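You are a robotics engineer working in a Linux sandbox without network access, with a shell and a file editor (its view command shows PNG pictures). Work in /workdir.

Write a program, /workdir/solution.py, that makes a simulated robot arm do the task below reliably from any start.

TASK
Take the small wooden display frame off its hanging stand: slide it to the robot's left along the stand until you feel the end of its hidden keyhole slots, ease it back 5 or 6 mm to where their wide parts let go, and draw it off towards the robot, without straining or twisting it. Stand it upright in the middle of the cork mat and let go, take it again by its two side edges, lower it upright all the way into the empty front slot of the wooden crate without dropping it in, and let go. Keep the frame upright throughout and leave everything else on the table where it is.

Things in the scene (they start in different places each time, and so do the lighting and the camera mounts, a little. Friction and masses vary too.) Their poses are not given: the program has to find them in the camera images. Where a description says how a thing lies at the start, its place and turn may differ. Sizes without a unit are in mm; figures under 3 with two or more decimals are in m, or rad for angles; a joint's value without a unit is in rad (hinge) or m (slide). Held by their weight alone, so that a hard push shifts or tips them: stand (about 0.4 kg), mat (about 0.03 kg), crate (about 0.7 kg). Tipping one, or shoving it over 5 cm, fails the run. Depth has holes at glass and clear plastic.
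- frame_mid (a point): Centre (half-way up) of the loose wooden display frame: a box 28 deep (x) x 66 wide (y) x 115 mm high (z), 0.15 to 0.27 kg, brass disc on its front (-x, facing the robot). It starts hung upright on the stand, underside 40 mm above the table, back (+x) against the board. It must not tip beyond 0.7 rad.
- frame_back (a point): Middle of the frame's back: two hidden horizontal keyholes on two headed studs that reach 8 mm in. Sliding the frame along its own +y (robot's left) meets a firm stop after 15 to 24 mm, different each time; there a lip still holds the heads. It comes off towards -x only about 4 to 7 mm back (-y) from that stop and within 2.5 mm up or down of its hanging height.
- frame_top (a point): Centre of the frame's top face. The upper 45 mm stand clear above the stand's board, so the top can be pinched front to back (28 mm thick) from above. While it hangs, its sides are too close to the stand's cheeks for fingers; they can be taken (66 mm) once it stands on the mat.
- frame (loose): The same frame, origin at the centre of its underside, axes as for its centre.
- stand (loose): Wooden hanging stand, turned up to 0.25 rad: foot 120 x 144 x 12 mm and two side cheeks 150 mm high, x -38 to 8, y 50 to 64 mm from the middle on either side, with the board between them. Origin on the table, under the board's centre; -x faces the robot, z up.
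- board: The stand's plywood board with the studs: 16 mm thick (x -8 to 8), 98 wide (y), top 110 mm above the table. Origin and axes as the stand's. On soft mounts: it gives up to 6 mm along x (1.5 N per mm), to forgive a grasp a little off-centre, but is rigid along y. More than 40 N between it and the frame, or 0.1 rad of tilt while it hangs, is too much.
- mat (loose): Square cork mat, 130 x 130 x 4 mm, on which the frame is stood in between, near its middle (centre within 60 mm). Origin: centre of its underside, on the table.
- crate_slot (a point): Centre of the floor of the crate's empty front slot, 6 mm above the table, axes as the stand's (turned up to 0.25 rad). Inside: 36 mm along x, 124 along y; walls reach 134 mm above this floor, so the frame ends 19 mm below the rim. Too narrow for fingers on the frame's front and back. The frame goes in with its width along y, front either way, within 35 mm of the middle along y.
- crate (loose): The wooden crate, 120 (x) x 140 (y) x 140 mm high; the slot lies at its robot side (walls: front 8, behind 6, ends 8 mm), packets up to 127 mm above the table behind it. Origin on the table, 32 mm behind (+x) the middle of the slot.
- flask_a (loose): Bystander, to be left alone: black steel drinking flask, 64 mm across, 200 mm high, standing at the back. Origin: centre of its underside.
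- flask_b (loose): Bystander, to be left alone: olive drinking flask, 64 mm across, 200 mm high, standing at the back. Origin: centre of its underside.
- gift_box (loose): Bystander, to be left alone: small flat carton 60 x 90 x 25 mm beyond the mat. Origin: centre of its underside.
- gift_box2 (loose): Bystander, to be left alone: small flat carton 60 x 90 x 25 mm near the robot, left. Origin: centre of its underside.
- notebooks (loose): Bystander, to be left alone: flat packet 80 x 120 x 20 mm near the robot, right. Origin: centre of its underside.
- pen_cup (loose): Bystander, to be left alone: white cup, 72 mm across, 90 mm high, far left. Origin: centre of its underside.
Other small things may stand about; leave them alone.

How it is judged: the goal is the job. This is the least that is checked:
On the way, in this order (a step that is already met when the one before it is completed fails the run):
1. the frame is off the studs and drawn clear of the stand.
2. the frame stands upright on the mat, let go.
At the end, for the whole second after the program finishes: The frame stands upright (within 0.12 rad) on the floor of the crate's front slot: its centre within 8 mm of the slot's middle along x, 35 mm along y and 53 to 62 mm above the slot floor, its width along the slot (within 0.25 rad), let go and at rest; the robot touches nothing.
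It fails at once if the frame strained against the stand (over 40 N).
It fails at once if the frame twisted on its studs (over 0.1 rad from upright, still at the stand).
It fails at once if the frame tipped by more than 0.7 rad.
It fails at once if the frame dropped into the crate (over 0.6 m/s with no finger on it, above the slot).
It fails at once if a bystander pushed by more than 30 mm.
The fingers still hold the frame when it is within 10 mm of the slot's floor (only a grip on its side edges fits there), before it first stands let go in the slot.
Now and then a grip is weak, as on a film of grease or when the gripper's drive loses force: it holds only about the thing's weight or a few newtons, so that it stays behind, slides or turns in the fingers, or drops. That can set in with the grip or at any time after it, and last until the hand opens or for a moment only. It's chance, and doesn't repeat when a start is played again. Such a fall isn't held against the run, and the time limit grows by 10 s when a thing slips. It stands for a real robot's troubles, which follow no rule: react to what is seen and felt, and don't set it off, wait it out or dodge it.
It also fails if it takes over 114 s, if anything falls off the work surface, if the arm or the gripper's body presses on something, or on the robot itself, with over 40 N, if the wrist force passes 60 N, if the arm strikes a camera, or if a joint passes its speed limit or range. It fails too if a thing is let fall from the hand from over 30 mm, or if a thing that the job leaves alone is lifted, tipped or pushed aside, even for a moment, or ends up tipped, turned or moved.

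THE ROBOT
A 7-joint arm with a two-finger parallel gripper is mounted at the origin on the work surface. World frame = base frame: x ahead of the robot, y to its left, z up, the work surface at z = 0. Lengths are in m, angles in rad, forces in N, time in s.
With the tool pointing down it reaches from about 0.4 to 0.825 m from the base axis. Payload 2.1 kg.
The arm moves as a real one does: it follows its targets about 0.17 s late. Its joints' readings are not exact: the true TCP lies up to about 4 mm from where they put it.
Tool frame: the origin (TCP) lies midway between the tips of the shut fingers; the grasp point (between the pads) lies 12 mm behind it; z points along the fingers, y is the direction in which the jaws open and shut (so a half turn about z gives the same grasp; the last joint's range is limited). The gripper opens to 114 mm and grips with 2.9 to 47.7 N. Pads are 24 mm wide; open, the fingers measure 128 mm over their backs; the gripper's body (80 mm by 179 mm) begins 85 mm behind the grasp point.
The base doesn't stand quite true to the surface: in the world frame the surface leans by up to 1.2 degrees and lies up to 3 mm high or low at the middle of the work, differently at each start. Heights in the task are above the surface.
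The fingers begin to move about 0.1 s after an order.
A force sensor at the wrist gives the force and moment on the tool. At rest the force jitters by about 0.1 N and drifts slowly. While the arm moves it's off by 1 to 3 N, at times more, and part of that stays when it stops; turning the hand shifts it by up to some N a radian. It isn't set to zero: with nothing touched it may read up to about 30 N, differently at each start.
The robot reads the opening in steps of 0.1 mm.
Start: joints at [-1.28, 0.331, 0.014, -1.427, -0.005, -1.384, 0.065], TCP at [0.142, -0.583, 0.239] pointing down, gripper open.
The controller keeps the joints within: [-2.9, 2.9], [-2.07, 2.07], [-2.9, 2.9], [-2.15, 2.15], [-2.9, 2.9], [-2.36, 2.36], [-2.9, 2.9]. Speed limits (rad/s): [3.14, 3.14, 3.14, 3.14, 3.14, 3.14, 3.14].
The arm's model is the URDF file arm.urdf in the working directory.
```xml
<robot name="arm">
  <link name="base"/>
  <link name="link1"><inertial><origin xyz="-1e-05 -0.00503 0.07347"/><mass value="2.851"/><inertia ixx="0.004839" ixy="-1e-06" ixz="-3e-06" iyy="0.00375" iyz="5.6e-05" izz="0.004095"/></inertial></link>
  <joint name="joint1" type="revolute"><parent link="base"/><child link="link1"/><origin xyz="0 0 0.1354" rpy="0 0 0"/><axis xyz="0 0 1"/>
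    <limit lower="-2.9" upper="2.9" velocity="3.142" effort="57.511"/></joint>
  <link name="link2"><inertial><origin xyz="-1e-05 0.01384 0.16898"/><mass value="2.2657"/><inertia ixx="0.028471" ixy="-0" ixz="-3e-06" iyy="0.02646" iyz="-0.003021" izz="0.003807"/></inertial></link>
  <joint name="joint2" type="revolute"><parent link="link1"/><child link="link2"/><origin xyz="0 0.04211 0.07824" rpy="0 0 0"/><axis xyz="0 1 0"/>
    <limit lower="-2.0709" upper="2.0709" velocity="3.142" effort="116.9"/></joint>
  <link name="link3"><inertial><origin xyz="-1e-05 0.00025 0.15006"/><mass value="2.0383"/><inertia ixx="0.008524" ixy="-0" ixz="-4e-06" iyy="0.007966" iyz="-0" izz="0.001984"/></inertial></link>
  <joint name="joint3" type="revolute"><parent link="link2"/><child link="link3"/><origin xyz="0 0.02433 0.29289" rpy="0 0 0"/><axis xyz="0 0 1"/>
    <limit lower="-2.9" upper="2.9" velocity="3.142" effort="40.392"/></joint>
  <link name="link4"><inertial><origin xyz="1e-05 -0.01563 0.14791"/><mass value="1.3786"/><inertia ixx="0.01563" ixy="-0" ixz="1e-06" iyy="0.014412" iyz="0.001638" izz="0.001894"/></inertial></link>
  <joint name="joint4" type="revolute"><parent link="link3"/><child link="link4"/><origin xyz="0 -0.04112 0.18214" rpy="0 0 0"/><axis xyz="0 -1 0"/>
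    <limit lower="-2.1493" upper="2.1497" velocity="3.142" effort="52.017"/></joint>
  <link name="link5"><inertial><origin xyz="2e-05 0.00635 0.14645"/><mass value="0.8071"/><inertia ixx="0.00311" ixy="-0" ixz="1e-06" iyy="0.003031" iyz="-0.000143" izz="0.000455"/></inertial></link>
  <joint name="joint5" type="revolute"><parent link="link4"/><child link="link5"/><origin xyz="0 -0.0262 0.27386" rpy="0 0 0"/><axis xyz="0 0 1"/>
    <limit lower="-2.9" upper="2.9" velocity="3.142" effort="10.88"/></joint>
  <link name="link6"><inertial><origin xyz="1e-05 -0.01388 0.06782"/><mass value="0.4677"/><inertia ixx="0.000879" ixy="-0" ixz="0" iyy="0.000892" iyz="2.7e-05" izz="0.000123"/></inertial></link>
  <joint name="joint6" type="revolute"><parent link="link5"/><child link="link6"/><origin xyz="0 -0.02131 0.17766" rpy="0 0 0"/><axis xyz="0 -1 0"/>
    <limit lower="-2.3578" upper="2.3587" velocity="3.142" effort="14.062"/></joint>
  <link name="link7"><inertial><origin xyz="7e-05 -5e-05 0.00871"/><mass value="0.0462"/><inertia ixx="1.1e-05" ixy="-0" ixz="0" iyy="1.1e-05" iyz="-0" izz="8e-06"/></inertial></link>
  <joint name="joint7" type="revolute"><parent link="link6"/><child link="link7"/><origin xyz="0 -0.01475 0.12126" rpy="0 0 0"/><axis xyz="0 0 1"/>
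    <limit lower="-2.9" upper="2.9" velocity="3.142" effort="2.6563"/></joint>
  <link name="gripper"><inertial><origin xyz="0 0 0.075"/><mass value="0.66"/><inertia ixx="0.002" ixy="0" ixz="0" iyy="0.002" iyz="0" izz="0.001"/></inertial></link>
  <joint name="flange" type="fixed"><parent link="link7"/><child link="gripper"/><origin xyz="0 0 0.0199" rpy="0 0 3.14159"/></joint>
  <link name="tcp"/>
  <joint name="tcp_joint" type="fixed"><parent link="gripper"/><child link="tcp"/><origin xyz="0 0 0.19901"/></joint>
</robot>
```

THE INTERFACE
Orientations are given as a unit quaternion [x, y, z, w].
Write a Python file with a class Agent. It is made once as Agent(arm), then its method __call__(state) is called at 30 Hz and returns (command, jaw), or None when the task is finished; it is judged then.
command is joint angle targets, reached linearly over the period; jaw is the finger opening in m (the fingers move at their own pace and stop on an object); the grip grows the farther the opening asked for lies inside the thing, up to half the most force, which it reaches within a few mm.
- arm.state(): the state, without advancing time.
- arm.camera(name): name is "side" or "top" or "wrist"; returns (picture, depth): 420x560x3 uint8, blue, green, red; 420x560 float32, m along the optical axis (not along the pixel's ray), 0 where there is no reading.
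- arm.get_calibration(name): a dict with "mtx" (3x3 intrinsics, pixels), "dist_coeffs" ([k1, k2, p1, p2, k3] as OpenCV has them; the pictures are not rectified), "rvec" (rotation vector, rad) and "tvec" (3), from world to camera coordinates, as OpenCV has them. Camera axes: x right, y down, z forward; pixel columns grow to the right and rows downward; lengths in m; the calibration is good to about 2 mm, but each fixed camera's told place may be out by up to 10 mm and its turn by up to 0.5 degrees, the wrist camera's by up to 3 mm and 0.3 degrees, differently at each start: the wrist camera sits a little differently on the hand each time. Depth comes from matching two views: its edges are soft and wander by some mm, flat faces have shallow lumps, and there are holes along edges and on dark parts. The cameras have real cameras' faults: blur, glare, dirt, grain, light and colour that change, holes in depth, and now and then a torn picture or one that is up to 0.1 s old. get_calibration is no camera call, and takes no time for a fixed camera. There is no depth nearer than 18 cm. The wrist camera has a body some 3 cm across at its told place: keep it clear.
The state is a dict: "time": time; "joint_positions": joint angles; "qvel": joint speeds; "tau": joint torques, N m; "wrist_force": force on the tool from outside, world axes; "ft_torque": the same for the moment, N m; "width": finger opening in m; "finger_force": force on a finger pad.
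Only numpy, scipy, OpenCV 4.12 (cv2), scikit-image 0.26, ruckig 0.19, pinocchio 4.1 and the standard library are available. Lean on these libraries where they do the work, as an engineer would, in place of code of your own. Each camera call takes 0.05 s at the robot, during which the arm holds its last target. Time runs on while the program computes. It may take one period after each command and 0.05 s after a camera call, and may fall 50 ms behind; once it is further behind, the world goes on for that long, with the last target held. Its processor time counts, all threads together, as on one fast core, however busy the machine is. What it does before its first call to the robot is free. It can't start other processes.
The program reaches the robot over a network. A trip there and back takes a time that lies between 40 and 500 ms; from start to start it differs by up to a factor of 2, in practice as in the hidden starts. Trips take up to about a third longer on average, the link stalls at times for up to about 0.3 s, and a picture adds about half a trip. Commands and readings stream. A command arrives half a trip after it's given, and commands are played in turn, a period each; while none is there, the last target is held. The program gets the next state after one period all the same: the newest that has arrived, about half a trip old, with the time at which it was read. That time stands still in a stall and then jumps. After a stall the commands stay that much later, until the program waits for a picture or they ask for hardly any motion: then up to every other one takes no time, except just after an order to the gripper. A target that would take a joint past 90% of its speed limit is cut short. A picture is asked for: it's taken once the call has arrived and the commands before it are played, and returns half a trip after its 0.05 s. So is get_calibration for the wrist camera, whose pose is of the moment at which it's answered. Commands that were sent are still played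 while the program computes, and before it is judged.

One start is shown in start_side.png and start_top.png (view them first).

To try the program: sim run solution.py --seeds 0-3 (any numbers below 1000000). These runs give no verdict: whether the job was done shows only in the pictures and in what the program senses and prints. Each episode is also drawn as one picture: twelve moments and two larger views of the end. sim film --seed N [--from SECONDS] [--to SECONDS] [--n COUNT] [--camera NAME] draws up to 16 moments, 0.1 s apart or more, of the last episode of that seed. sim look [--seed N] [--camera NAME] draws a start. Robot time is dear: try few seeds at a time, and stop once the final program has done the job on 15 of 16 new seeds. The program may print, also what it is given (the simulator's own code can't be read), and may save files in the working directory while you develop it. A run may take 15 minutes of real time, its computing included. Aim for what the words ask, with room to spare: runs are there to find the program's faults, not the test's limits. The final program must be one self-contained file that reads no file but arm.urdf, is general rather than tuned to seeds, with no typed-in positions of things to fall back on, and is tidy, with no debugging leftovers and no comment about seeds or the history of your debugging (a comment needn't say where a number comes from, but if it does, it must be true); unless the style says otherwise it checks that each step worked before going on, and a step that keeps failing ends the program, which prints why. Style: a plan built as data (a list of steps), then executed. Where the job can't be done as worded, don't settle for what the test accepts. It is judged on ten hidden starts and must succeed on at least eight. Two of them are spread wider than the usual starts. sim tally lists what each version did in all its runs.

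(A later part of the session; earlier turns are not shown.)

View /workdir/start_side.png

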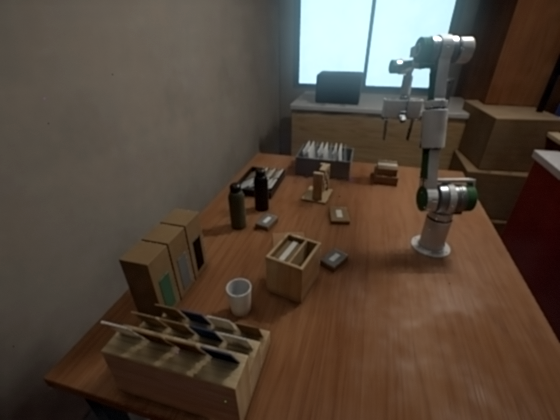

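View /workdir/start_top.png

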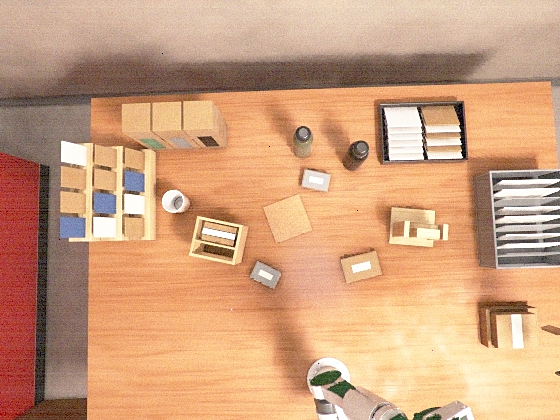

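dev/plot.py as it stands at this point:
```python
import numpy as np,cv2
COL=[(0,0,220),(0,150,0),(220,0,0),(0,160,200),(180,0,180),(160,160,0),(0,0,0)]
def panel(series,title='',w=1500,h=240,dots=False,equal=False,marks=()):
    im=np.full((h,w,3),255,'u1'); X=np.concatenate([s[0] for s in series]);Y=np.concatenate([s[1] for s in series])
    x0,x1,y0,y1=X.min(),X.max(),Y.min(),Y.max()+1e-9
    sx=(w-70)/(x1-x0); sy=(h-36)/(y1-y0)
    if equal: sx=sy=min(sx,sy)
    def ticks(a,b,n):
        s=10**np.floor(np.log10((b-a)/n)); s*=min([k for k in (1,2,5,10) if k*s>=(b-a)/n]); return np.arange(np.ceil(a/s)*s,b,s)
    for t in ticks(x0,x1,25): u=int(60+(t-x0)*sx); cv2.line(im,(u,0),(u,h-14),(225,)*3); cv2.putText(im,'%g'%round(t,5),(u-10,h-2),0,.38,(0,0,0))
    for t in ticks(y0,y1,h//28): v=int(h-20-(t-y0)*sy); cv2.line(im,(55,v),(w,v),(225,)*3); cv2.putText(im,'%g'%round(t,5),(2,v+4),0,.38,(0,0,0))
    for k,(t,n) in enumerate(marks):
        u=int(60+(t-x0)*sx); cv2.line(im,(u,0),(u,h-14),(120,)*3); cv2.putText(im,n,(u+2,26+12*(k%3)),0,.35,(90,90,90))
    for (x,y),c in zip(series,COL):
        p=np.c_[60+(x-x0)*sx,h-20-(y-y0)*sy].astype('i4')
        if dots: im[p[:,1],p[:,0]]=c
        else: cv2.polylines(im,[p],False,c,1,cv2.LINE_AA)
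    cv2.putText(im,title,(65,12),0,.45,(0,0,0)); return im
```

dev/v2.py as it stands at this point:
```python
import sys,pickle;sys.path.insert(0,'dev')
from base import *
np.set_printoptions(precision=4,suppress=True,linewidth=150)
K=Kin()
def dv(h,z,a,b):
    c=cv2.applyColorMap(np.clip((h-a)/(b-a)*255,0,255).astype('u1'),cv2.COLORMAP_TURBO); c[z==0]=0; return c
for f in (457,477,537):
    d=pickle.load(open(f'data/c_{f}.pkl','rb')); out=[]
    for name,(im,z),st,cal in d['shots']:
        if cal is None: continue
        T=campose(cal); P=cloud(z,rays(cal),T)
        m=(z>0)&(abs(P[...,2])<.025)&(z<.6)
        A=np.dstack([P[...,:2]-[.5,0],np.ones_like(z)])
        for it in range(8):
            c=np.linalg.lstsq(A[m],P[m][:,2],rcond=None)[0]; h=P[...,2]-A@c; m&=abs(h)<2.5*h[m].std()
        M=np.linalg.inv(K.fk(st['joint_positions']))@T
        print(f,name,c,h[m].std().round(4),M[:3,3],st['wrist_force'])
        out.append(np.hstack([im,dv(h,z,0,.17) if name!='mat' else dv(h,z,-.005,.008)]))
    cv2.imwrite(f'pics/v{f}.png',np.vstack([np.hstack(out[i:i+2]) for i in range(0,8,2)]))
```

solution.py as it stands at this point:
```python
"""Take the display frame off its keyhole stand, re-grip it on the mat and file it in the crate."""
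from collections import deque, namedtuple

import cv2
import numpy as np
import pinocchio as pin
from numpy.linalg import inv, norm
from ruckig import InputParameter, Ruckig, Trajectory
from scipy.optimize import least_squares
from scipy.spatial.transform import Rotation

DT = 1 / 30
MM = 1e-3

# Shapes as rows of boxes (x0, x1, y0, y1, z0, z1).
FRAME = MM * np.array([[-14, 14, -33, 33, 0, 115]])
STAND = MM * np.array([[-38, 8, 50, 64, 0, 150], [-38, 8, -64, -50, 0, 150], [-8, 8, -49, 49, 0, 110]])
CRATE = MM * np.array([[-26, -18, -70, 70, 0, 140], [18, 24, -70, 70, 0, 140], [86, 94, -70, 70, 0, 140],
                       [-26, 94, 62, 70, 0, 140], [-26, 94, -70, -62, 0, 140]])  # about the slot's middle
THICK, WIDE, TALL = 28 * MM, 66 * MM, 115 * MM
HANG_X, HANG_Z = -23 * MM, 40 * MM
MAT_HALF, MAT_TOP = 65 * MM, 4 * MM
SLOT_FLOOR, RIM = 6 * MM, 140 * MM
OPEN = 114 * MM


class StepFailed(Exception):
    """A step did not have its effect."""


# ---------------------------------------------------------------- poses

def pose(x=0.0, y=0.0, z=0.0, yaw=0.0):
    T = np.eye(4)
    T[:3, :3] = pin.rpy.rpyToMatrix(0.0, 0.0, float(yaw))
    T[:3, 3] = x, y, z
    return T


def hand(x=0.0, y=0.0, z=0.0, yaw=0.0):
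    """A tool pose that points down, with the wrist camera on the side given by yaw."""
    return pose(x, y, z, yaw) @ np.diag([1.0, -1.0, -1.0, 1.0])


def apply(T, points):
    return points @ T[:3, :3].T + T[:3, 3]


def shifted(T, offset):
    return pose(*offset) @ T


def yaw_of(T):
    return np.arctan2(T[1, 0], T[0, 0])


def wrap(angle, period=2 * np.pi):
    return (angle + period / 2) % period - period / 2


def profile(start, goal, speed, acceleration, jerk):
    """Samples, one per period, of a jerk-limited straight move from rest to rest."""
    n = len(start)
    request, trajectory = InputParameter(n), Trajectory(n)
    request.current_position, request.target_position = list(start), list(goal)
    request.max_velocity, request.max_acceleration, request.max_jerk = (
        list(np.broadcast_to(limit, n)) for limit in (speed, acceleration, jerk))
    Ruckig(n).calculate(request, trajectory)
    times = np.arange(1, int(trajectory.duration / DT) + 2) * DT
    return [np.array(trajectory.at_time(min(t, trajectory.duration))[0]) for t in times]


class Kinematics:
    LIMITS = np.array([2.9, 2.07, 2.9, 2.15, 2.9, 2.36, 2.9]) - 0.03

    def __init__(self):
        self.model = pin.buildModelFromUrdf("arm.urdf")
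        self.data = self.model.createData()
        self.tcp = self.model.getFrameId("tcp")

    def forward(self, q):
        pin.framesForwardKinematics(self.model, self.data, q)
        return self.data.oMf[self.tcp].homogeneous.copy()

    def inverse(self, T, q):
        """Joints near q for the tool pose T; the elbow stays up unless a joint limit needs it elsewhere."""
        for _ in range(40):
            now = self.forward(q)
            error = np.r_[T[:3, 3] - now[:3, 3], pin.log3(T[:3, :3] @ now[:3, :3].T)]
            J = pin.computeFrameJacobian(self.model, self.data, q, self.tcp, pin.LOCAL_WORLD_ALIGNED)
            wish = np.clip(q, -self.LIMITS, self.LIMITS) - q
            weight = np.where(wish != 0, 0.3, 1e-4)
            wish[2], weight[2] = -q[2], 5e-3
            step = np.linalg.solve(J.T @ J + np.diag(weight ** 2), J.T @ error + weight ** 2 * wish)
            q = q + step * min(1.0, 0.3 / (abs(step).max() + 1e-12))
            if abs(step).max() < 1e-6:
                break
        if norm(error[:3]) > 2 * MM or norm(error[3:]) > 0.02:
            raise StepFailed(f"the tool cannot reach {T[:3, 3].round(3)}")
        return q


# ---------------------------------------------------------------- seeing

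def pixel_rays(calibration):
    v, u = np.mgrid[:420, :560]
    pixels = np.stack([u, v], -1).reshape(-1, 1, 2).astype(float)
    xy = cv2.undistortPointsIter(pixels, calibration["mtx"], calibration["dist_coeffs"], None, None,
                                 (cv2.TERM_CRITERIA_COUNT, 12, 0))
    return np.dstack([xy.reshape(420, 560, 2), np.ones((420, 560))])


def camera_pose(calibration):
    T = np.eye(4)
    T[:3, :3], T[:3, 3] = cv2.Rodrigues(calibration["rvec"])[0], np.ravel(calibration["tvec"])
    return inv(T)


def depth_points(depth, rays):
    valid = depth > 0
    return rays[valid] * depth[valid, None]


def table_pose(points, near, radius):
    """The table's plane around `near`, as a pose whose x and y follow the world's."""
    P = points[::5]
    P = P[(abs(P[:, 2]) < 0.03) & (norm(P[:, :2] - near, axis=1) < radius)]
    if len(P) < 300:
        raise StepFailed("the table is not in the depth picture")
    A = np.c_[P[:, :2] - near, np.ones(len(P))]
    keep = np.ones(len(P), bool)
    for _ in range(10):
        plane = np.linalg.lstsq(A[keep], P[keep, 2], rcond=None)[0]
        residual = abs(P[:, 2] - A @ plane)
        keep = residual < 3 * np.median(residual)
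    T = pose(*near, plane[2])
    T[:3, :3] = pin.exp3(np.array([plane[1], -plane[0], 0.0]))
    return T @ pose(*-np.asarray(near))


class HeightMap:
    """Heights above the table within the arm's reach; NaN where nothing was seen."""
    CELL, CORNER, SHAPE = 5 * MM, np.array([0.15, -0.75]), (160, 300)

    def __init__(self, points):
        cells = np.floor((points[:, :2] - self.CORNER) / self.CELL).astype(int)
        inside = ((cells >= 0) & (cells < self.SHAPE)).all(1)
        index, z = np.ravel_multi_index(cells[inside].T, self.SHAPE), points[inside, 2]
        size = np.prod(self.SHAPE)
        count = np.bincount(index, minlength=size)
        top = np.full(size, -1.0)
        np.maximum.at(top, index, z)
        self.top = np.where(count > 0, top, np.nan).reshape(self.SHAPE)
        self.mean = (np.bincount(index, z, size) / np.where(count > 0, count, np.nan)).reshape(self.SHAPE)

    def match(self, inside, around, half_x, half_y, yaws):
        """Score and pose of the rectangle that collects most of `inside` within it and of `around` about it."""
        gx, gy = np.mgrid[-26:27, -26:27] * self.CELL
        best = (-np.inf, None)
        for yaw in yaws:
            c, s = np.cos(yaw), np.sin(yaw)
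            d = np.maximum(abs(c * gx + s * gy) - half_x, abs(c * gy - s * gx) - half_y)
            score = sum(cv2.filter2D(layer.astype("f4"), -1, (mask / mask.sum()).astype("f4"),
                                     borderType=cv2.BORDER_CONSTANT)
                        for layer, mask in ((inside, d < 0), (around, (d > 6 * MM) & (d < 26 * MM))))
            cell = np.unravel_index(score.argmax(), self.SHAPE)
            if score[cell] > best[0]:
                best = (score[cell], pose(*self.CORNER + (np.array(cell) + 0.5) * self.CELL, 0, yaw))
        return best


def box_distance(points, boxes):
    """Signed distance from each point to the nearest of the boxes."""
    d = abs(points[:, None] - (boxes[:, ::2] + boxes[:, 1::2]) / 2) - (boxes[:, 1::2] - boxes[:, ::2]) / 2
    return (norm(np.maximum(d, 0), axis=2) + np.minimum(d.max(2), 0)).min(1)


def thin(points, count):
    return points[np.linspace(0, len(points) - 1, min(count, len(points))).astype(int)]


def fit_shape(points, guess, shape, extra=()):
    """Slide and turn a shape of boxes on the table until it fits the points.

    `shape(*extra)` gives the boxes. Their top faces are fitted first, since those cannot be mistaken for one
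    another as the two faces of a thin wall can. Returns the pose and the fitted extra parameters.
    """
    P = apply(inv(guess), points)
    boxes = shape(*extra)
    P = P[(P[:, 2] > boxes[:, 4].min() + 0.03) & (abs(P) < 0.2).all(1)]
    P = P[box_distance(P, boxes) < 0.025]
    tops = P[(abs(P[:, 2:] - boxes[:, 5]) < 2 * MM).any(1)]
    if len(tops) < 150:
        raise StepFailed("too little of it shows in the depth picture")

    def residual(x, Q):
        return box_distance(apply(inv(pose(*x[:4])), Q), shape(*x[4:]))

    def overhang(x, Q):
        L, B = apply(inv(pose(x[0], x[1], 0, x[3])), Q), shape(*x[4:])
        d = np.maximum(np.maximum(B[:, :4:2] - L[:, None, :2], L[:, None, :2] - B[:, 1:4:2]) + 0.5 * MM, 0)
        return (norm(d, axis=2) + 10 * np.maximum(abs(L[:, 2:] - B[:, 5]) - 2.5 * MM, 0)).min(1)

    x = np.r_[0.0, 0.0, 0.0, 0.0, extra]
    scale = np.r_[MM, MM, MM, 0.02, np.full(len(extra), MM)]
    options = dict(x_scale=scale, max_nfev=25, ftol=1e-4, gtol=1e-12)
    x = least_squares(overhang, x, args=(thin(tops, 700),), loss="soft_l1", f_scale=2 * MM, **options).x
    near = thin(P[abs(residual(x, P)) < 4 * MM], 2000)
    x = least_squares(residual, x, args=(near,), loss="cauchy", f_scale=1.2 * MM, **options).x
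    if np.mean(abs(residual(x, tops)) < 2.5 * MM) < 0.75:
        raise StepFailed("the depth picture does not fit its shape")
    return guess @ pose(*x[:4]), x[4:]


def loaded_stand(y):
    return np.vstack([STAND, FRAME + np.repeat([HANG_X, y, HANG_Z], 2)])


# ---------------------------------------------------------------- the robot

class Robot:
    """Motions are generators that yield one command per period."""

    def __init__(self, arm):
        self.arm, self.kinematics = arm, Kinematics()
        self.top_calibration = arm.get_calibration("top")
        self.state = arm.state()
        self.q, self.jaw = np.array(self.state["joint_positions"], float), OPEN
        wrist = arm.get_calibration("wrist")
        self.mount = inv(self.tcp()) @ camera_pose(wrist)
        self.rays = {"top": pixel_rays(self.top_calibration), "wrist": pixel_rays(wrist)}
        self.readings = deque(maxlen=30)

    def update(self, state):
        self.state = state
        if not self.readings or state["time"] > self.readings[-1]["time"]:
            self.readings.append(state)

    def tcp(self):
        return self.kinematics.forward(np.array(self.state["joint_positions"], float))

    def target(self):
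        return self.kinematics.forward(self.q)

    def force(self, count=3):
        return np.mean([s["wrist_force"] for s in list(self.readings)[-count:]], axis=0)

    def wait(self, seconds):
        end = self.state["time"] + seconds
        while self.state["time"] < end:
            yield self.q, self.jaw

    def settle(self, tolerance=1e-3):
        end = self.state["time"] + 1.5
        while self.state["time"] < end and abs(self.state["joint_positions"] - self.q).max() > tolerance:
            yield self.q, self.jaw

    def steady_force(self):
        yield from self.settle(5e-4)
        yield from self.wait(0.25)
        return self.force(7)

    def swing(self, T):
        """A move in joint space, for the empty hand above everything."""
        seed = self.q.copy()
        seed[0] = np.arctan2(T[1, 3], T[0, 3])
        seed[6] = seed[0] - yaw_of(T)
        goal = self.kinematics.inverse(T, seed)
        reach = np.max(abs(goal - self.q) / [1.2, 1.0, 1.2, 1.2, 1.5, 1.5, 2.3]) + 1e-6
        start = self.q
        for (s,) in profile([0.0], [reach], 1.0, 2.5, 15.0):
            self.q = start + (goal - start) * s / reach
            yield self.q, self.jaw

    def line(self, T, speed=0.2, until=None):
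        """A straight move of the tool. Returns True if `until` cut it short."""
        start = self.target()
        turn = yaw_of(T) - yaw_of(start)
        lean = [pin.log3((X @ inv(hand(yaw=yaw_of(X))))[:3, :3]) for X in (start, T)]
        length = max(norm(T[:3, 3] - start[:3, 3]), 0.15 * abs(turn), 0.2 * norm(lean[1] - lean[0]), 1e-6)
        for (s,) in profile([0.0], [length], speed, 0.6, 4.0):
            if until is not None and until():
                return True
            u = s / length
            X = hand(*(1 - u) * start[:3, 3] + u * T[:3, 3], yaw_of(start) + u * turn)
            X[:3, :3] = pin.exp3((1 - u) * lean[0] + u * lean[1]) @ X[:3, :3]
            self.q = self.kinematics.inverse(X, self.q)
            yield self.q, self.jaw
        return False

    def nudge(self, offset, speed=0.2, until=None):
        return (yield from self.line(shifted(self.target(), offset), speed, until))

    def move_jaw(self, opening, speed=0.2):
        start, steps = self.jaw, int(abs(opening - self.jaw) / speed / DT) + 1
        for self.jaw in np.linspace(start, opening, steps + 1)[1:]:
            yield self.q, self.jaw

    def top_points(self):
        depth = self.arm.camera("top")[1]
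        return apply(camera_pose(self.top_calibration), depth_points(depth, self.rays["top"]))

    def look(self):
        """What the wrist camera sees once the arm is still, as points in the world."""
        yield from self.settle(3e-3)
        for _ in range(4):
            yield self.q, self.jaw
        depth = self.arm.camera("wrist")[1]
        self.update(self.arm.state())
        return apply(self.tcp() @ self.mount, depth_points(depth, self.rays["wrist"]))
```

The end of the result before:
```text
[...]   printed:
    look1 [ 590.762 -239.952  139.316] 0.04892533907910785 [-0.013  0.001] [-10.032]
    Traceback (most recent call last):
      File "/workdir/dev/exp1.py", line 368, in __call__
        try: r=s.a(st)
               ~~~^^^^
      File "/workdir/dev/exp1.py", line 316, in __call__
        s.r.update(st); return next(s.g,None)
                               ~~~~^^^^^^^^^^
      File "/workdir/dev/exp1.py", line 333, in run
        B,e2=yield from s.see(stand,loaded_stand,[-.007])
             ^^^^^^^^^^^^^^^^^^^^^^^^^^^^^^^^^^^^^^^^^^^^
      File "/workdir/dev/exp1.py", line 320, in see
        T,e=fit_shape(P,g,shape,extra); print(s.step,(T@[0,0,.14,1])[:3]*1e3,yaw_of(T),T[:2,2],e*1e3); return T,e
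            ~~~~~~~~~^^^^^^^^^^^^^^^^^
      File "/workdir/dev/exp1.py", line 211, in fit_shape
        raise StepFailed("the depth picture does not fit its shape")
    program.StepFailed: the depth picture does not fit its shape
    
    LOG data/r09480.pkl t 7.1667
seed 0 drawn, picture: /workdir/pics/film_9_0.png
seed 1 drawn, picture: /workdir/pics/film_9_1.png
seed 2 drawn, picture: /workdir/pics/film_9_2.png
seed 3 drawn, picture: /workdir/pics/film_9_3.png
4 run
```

```bash
cd /workdir; cat > dev/f1.py <<'E'
import sys,pickle,time;sys.path.insert(0,'dev')
from core import *
import core
from plot import panel
np.set_printoptions(precision=3,suppress=True,linewidth=150)
K=Kinematics()
d=pickle.load(open('data/c_457.pkl','rb')); rw=pixel_rays(d['shots'][1][3]); rt=pixel_rays(d['cal'])
def coarse(z,cal):
    P=apply(camera_pose(cal),depth_points(z,rt)); t=table_pose(P,np.array([.55,0]),.45); H=HeightMap(apply(inv(t),P))
    hi=(H.top>.115)&(H.top<.17); tall=-2.*(H.top>.06); yaws=np.arange(-.45,.46,.05)
    sc,stand=H.match(hi,tall,.02,.064,yaws); stand=stand@pose(.018); sc2,crate=H.match(hi,tall,.06,.07,yaws); crate=crate@pose(-.034)
    return stand,crate
rows=[]
for f in ('04050','64132','82996','09480'):
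    d=pickle.load(open(f'data/r{f}.pkl','rb')); stand,crate=coarse(d['shots'][0][3],d['cal'])
    n,step,jpg,z,st,M=d['shots'][-1]
    P=apply(K.forward(st['joint_positions'])@M,depth_points(z,rw)); t=table_pose(P,stand[:2,3],.25); L=apply(inv(t@stand),P)*1e3
    L=L[(L[:,2]>30)&(abs(L)<[100,100,200]).all(1)]; tt=L[:,2]>148
    rows.append(np.hstack([cv2.imdecode(jpg,1),panel([(L[~tt,0],L[~tt,1]),(L[tt,0],L[tt,1])],f,500,420,1,1),panel([(L[:,1],L[:,2])],f,600,420,1,1)]))
cv2.imwrite('pics/a.png',np.vstack(rows))
E
python dev/f1.py
```

View /workdir/pics/a.png

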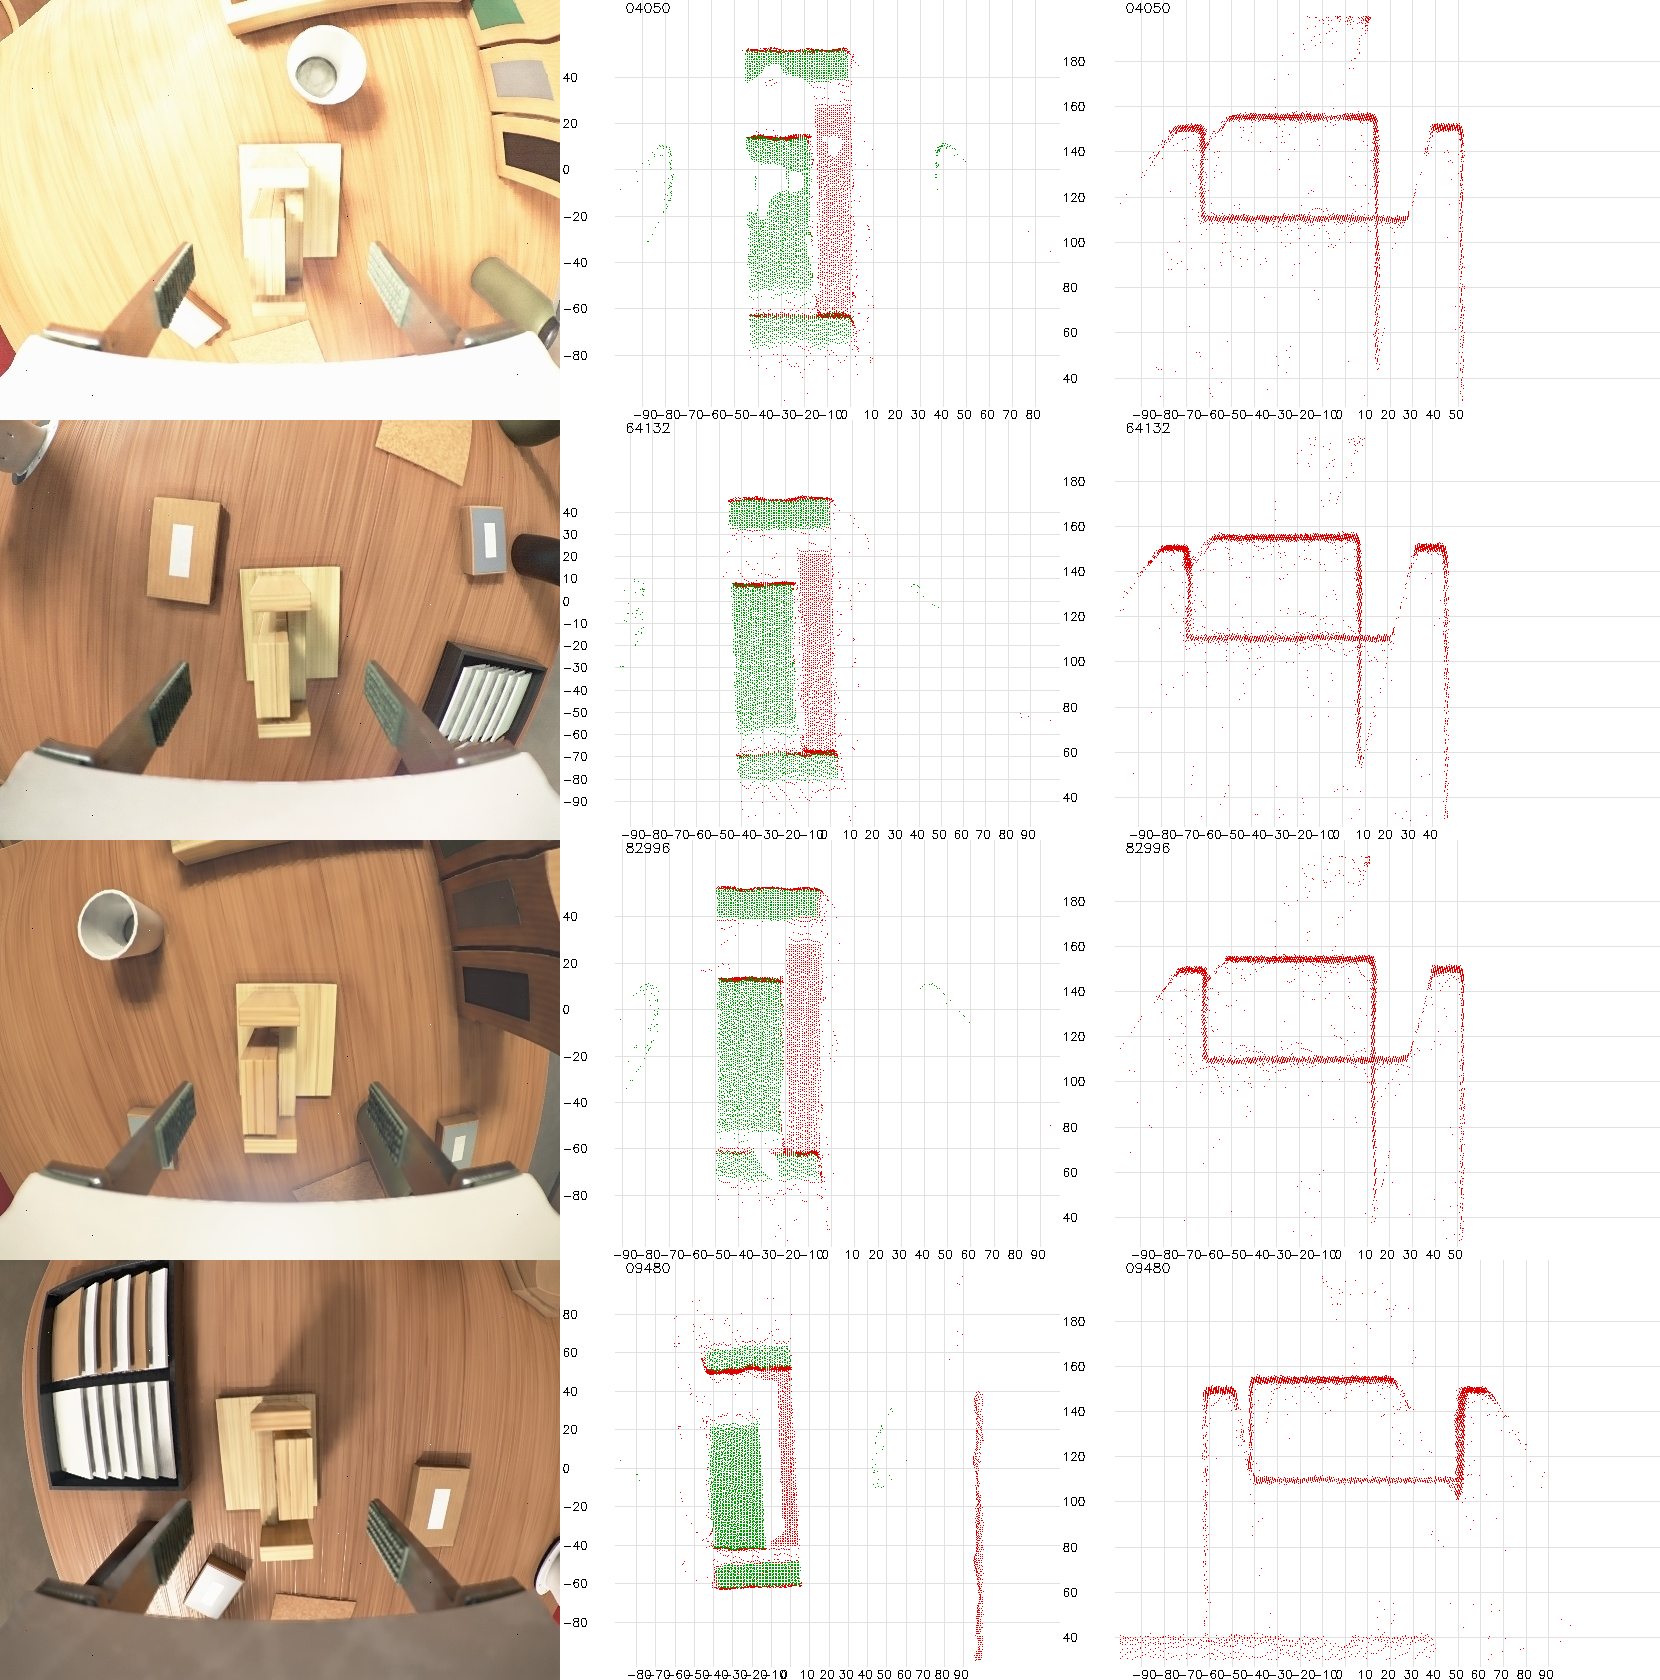

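```bash
cd /workdir; python - <<'E'
s=open('dev/core.py').read()
a=s.index('def fit_shape'); b=s.index('def loaded_stand')
new='''def fit_shape(points, guess, shape, extra=()):
    """Slide and turn a shape of boxes on the table until it fits the points.

    `shape(*extra)` gives the boxes. Their top faces are fitted first, since those cannot be mistaken for one
    another as the two faces of a thin wall can. Returns the pose and the fitted extra parameters.
    """
    P = apply(inv(guess), points)
    boxes = shape(*extra)
    P = P[(P[:, 2] > 0.03) & (abs(P) < 0.2).all(1)]
    P = P[box_distance(P, boxes) < 0.03]
    tops = thin(P[(abs(P[:, 2:] - boxes[:, 5]) < 2.5 * MM).any(1)], 900)
    if len(tops) < 150:
        raise StepFailed("too little of it shows in the depth picture")

    def distance(x, Q):
        return box_distance(apply(inv(pose(*x[:4])), Q), shape(*x[4:]))

    def overhang(x, Q):
        L, B = apply(inv(pose(*x[:4])), Q), shape(*x[4:])
        d = np.maximum(np.maximum(B[:, :4:2] - L[:, None, :2], L[:, None, :2] - B[:, 1:4:2]) + 0.5 * MM, 0)
        return np.where(Q[:, 2:] < B[:, 5] + 2.5 * MM, norm(d, axis=2), 1.0).min(1)

    def both(x, Q, weight):
        return np.r_[distance(x, Q), overhang(x, tops)] * weight

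    x = np.r_[0.0, 0.0, 0.0, 0.0, extra]
    scale = 10 * np.r_[MM, MM, MM, 0.02, np.full(len(extra), MM)]

    def reweighted(residual, Q, spread):
        weight = 1 / np.hypot(1, residual(x, Q) / spread)
        step = least_squares(lambda u: weight * residual(x + u * scale, Q) / MM, 0 * x, max_nfev=6).x
        return x + step * scale

    for spread in (20 * MM, 5 * MM, 2 * MM):
        x = reweighted(overhang, tops, spread)
    tops = tops[overhang(x, tops) < 5 * MM]
    near = np.vstack([thin(P[abs(distance(x, P)) < 4 * MM], 1500)])
    for spread in (2 * MM, 1.2 * MM, 1.2 * MM):
        x = reweighted(distance, near, spread)
    print('   q',len(tops),np.mean(abs(distance(x, tops)) < 2.5 * MM), np.mean(abs(distance(x, P)) < 2.5 * MM), end=' ')
    return guess @ pose(*x[:4]), x[4:]


'''
open('dev/core.py','w').write(s[:a]+new+s[b:])
E
cat > dev/f2.py <<'E'
exec(open('dev/f1.py').read().split('rows=[]')[0])
def go(tag,P,g,shape,e):
    t0=time.process_time(); t=table_pose(P,g[:2,3],.25); T,e=fit_shape(P,t@g,shape,e); print(tag,(T@[0,0,.14,1])[:3]*1e3,'%.3f'%yaw_of(T),e*1e3,'%.2fs'%(time.process_time()-t0))
for f in ('04050','64132','82996','09480'):
    d=pickle.load(open(f'data/r{f}.pkl','rb')); stand,crate=coarse(d['shots'][0][3],d['cal'])
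    n,step,jpg,z,st,M=d['shots'][-1]
    go(f,apply(K.forward(st['joint_positions'])@M,depth_points(z,rw)),stand,loaded_stand,[-.007])
for f in (457,477,537):
    d=pickle.load(open(f'data/c_{f}.pkl','rb')); stand,crate=coarse(d['top'][1],d['cal'])
    for name,(im,z),st,cal in d['shots']:
        if name=='mat':continue
        P=apply(K.forward(st['joint_positions'])@M,depth_points(z,rw))
        go(f'{f} {name:10}',P,*((stand,loaded_stand,[-.007]) if name[0]=='s' else (crate,lambda:CRATE,[])))
E
OMP_NUM_THREADS=1 python dev/f2.py
```

```text
   q 900 0.9966666666666667 0.981566161760503 04050 [485.006 346.812 145.97 ] -0.252 [-6.398] 0.10s
   q 900 0.0 0.0 64132 [ 479.178 -220.088  351.419] 0.232 [-7.088] 0.06s
   q 900 0.2822222222222222 0.36225040474905557 82996 [544.11  317.917 236.786] -0.216 [-8.532] 0.10s
   q 898 0.9977728285077951 0.9784079458759176 09480 [ 592.87  -240.884  139.471] 0.050 [-9.879] 0.11s
   q 898 0.2962138084632517 0.44198524480214624 457 stand0     [ 474.361 -218.222  168.407] 0.230 [-8.207] 0.10s
   q 893 0.0 0.0024564537740062527 457 stand0     [ 471.766 -218.599   32.053] 0.220 [-7.032] 0.05s
   q 900 0.0 0.004987012987012987 457 standfront [ 472.966 -219.456   26.838] 0.214 [-6.335] 0.06s
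   q 900 0.9955555555555555 0.9917021055907064 457 standfront [ 474.949 -218.636  141.889] 0.226 [-5.48] 0.12s
   q 899 0.16240266963292546 0.19550763701707097 457 standg     [ 478.756 -218.181  275.538] 0.228 [-7.043] 0.08s
   q 899 0.3003337041156841 0.42134135551229873 457 standg     [ 478.108 -218.495  160.886] 0.228 [-6.764] 0.10s
   q 899 0.0 0.0 457 standg2    [ 476.301 -219.96     1.862] 0.229 [-5.574] 0.05s
   q 899 0.0 0.0 457 standg2    [ 473.703 -219.823 -121.647] 0.228 [-6.502] 0.05s
   q 899 0.27474972191323693 0.38112582781456955 457 standg3    [ 475.816 -222.2    216.615] 0.231 [-6.498] 0.11s
   q 900 0.29444444444444445 0.4454515491100857 457 standg3    [ 474.74  -222.419  161.632] 0.210 [-7.325] 0.11s
   q 900 1.0 0.6151351351351352 457 crate      [461.881 399.753 141.408] -0.041 [] 0.11s
   q 900 1.0 0.6124267888973771 457 crate      [461.493 399.12  141.438] -0.042 [] 0.11s
   q 900 0.9988888888888889 0.6047505707485307 457 cratefront [461.105 398.794 141.787] -0.043 [] 0.12s
   q 900 0.6377777777777778 0.5138727202173069 457 cratefront [461.585 399.045 170.724] -0.044 [] 0.11s
   q 899 0.0 0.0 477 stand0     [482.797 344.133 614.595] -0.235 [-6.81] 0.05s
   q 899 0.35372636262513907 0.5149700598802395 477 stand0     [483.227 348.719 203.926] -0.235 [-5.635] 0.10s
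   q 899 0.0 0.0 477 standfront [ 483.954  351.24  -204.234] -0.240 [-5.935] 0.05s
   q 898 0.10022271714922049 0.48867880485527543 477 standfront [483.115 348.441 129.355] -0.233 [-6.031] 0.09s
   q 898 0.0 0.017044390335268778 477 standg     [484.694 351.164  90.942] -0.220 [-6.429] 0.05s
   q 895 0.29497206703910617 0.4251284077439747 477 standg     [484.342 350.641 221.921] -0.241 [-6.884] 0.10s
   q 900 0.0 0.0 477 standg2    [483.601 348.718 453.524] -0.240 [-6.596] 0.04s
   q 898 0.0 0.0033176665745092617 477 standg2    [487.606 350.301  49.976] -0.236 [-6.045] 0.05s
   q 898 0.9988864142538976 0.9783649583259443 477 standg3    [483.972 346.953 146.015] -0.238 [-6.063] 0.09s
   q 897 0.9977703455964325 0.9704034056355159 477 standg3    [484.538 346.485 145.976] -0.259 [-6.248] 0.10s
   q 900 1.0 0.6495432185523542 477 crate      [ 460.424 -189.381  139.492] 0.118 [] 0.10s
   q 900 0.9966666666666667 0.6355222267261181 477 crate      [ 460.554 -188.995  139.473] 0.118 [] 0.10s
   q 900 1.0 0.6527597823270277 477 cratefront [ 460.74  -189.53   140.078] 0.122 [] 0.10s
   q 900 1.0 0.664089032864831 477 cratefront [ 460.646 -189.362  140.128] 0.119 [] 0.11s
   q 898 1.0 0.9862137862137862 537 stand0     [542.151 320.165 143.592] -0.208 [-9.389] 0.09s
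   q 900 0.9955555555555555 0.9910554561717353 537 stand0     [542.252 320.351 143.874] -0.206 [-8.766] 0.09s
   q 900 0.05333333333333334 0.19153718362161634 537 standfront [542.99  321.003  99.314] -0.202 [-10.109] 0.12s
   q 900 0.9977777777777778 0.9941543257989088 537 standfront [542.496 320.833 143.851] -0.207 [-10.236] 0.10s
   q 899 0.26918798665183535 0.4209015701502617 537 standg     [542.825 322.122 181.176] -0.194 [-7.452] 0.10s
   q 898 0.29287305122494434 0.4215086646279307 537 standg     [542.715 322.319 154.665] -0.195 [-8.06] 0.09s
   q 899 0.035595105672969966 0.19553772875407371 537 standg2    [543.378 322.674 136.451] -0.209 [-8.649] 0.11s
   q 899 0.3081201334816463 0.4432641839540115 537 standg2    [542.713 322.591 174.892] -0.197 [-8.564] 0.11s
   q 899 0.05672969966629588 0.2243958573072497 537 standg3    [546.091 318.665 136.427] -0.201 [-8.851] 0.10s
   q 900 0.9977777777777778 0.9763585618125102 537 standg3    [543.472 319.197 143.749] -0.198 [-8.798] 0.10s
   q 900 0.5711111111111111 0.5161182001343183 537 crate      [ 531.821 -221.628  156.266] -0.222 [] 0.10s
   q 900 1.0 0.6186502903677992 537 crate      [ 532.162 -220.988  136.113] -0.222 [] 0.10s
   q 900 0.9988888888888889 0.6476653117874492 537 cratefront [ 532.302 -221.061  136.256] -0.220 [] 0.12s
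   q 900 0.9988888888888889 0.6483723699880906 537 cratefront [ 532.353 -221.     136.219] -0.220 [] 0.11s
```

```bash
cd /workdir; python - <<'E'
s=open('dev/core.py').read()
a=s.index('def fit_shape'); b=s.index('def loaded_stand')
new='''def refine(residual, x, scale, spreads):
    """Iteratively reweighted least squares; what the residuals leave open stays where it is."""
    for spread in spreads:
        weight = 1 / np.hypot(1, residual(x) / spread) / MM
        x = x + scale * least_squares(lambda u: np.r_[weight * residual(x + scale * u), u], 0 * x, max_nfev=6).x
    return x


def fit_shape(points, guess, shape, extra=()):
    """Slide and turn a shape of boxes on the table until it fits the points.

    `shape(*extra)` gives the boxes. Their top faces are fitted first, since those cannot be mistaken for one
    another as the two faces of a thin wall can. Returns the pose and the fitted extra parameters.
    """
    P, boxes = apply(inv(guess), points), shape(*extra)
    P = P[(P[:, 2] > 0.03) & (abs(P) < 0.2).all(1)]
    P = P[box_distance(P, boxes) < 0.03]
    tops = thin(P[(abs(P[:, 2:] - boxes[:, 5]) < 2.5 * MM).any(1)], 900)
    if len(tops) < 150:
        raise StepFailed("too little of it shows in the depth picture")

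    def distance(x, Q):
        return box_distance(apply(inv(pose(*x[:4])), Q), shape(*x[4:]))

    def overhang(x):
        xy, B = apply(inv(pose(*x[:4])), tops)[:, None, :2], shape(*x[4:])
        d = np.maximum(np.maximum(B[:, 0:4:2] - xy, xy - B[:, 1:4:2]) + 0.5 * MM, 0)
        return np.where(tops[:, 2:] < B[:, 5] + 2.5 * MM, norm(d, axis=2), 1.0).min(1)

    scale = np.r_[0.01, 0.01, 0.01, 0.2, np.full(len(extra), 0.01)]
    x = refine(overhang, np.r_[np.zeros(4), extra], scale, MM * np.array([20, 5, 2]))
    near = thin(P[abs(distance(x, P)) < 4 * MM], 1500)
    x = refine(lambda x: distance(x, near), x, scale, MM * np.array([2, 1.2, 1.2]))
    if np.mean(abs(distance(x, tops)) < 2.5 * MM) < 0.85:
        raise StepFailed("the depth picture does not fit its shape")
    return guess @ pose(*x[:4]), x[4:]


'''
open('dev/core.py','w').write(s[:a]+new+s[b:])
E
OMP_NUM_THREADS=1 python dev/f2.py
```

```text
04050 [484.818 346.86  145.995] -0.251 [-6.372] 0.10s
64132 [ 475.281 -221.913  141.424] 0.221 [-7.063] 0.10s
82996 [544.71  318.631 143.667] -0.208 [-8.296] 0.10s
09480 [ 592.87  -240.884  139.471] 0.050 [-9.88] 0.11s
457 stand0     [ 474.051 -218.403  140.877] 0.231 [-6.731] 0.09s
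457 stand0     [ 473.99  -218.79   140.828] 0.225 [-5.015] 0.10s
457 standfront [ 474.984 -218.905  141.754] 0.221 [-7.201] 0.11s
457 standfront [ 474.965 -218.686  141.881] 0.226 [-7.913] 0.11s
457 standg     [ 479.004 -218.173  141.479] 0.235 [-6.886] 0.10s
457 standg     [ 478.732 -218.41   141.381] 0.224 [-6.964] 0.10s
457 standg2    [ 478.57  -218.451  141.575] 0.220 [-7.178] 0.10s
457 standg2    [ 478.853 -218.442  141.611] 0.221 [-7.121] 0.11s
457 standg3    [ 474.666 -222.439  141.678] 0.221 [-7.054] 0.10s
457 standg3    [ 474.248 -222.591  141.463] 0.214 [-7.151] 0.09s
457 crate      [461.892 399.745 141.371] -0.041 [] 0.10s
457 crate      [461.518 399.079 141.424] -0.041 [] 0.10s
457 cratefront [461.136 398.768 141.716] -0.042 [] 0.11s
457 cratefront [461.185 398.766 141.716] -0.042 [] 0.11s
477 stand0     [483.325 349.002 145.23 ] -0.236 [-6.876] 0.10s
477 stand0     [483.434 349.168 145.376] -0.240 [-6.642] 0.09s
477 standfront [482.894 348.635 146.005] -0.237 [-7.052] 0.10s
477 standfront [482.868 348.653 146.101] -0.236 [-7.037] 0.10s
477 standg     [485.268 350.751 146.015] -0.247 [-6.948] 0.09s
477 standg     [485.327 350.788 145.907] -0.243 [-6.838] 0.10s
477 standg2    [485.262 350.89  146.168] -0.238 [-6.543] 0.10s
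477 standg2    [485.333 350.968 146.117] -0.230 [-6.503] 0.10s
477 standg3    [483.972 346.953 146.015] -0.238 [-6.062] 0.10s
477 standg3    [484.613 346.517 145.987] -0.254 [-6.203] 0.11s
477 crate      [ 460.416 -189.352  139.538] 0.119 [] 0.10s
477 crate      [ 460.544 -188.987  139.496] 0.119 [] 0.10s
477 cratefront [ 460.743 -189.535  140.069] 0.123 [] 0.10s
477 cratefront [ 460.616 -189.353  140.065] 0.119 [] 0.10s
537 stand0     [542.167 320.111 143.58 ] -0.208 [-7.874] 0.09s
537 stand0     [542.237 320.324 143.901] -0.206 [-8.547] 0.11s
537 standfront [542.388 320.564 143.62 ] -0.205 [-9.538] 0.11s
537 standfront [542.501 320.866 143.604] -0.207 [-9.481] 0.10s
537 standg     [544.287 322.294 143.763] -0.187 [-7.601] 0.10s
537 standg     [543.837 322.378 143.633] -0.197 [-8.498] 0.10s
537 standg2    [544.539 322.454 143.533] -0.206 [-8.543] 0.10s
537 standg2    [544.198 322.477 143.502] -0.205 [-8.835] 0.11s
537 standg3    [543.725 319.075 143.872] -0.199 [-8.779] 0.10s
537 standg3    [543.472 319.197 143.749] -0.198 [-8.797] 0.11s
537 crate      [ 531.91  -221.204  136.141] -0.221 [] 0.10s
537 crate      [ 532.171 -220.994  136.095] -0.222 [] 0.10s
537 cratefront [ 532.301 -221.064  136.244] -0.219 [] 0.11s
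537 cratefront [ 532.355 -221.02   136.216] -0.220 [] 0.10s
```

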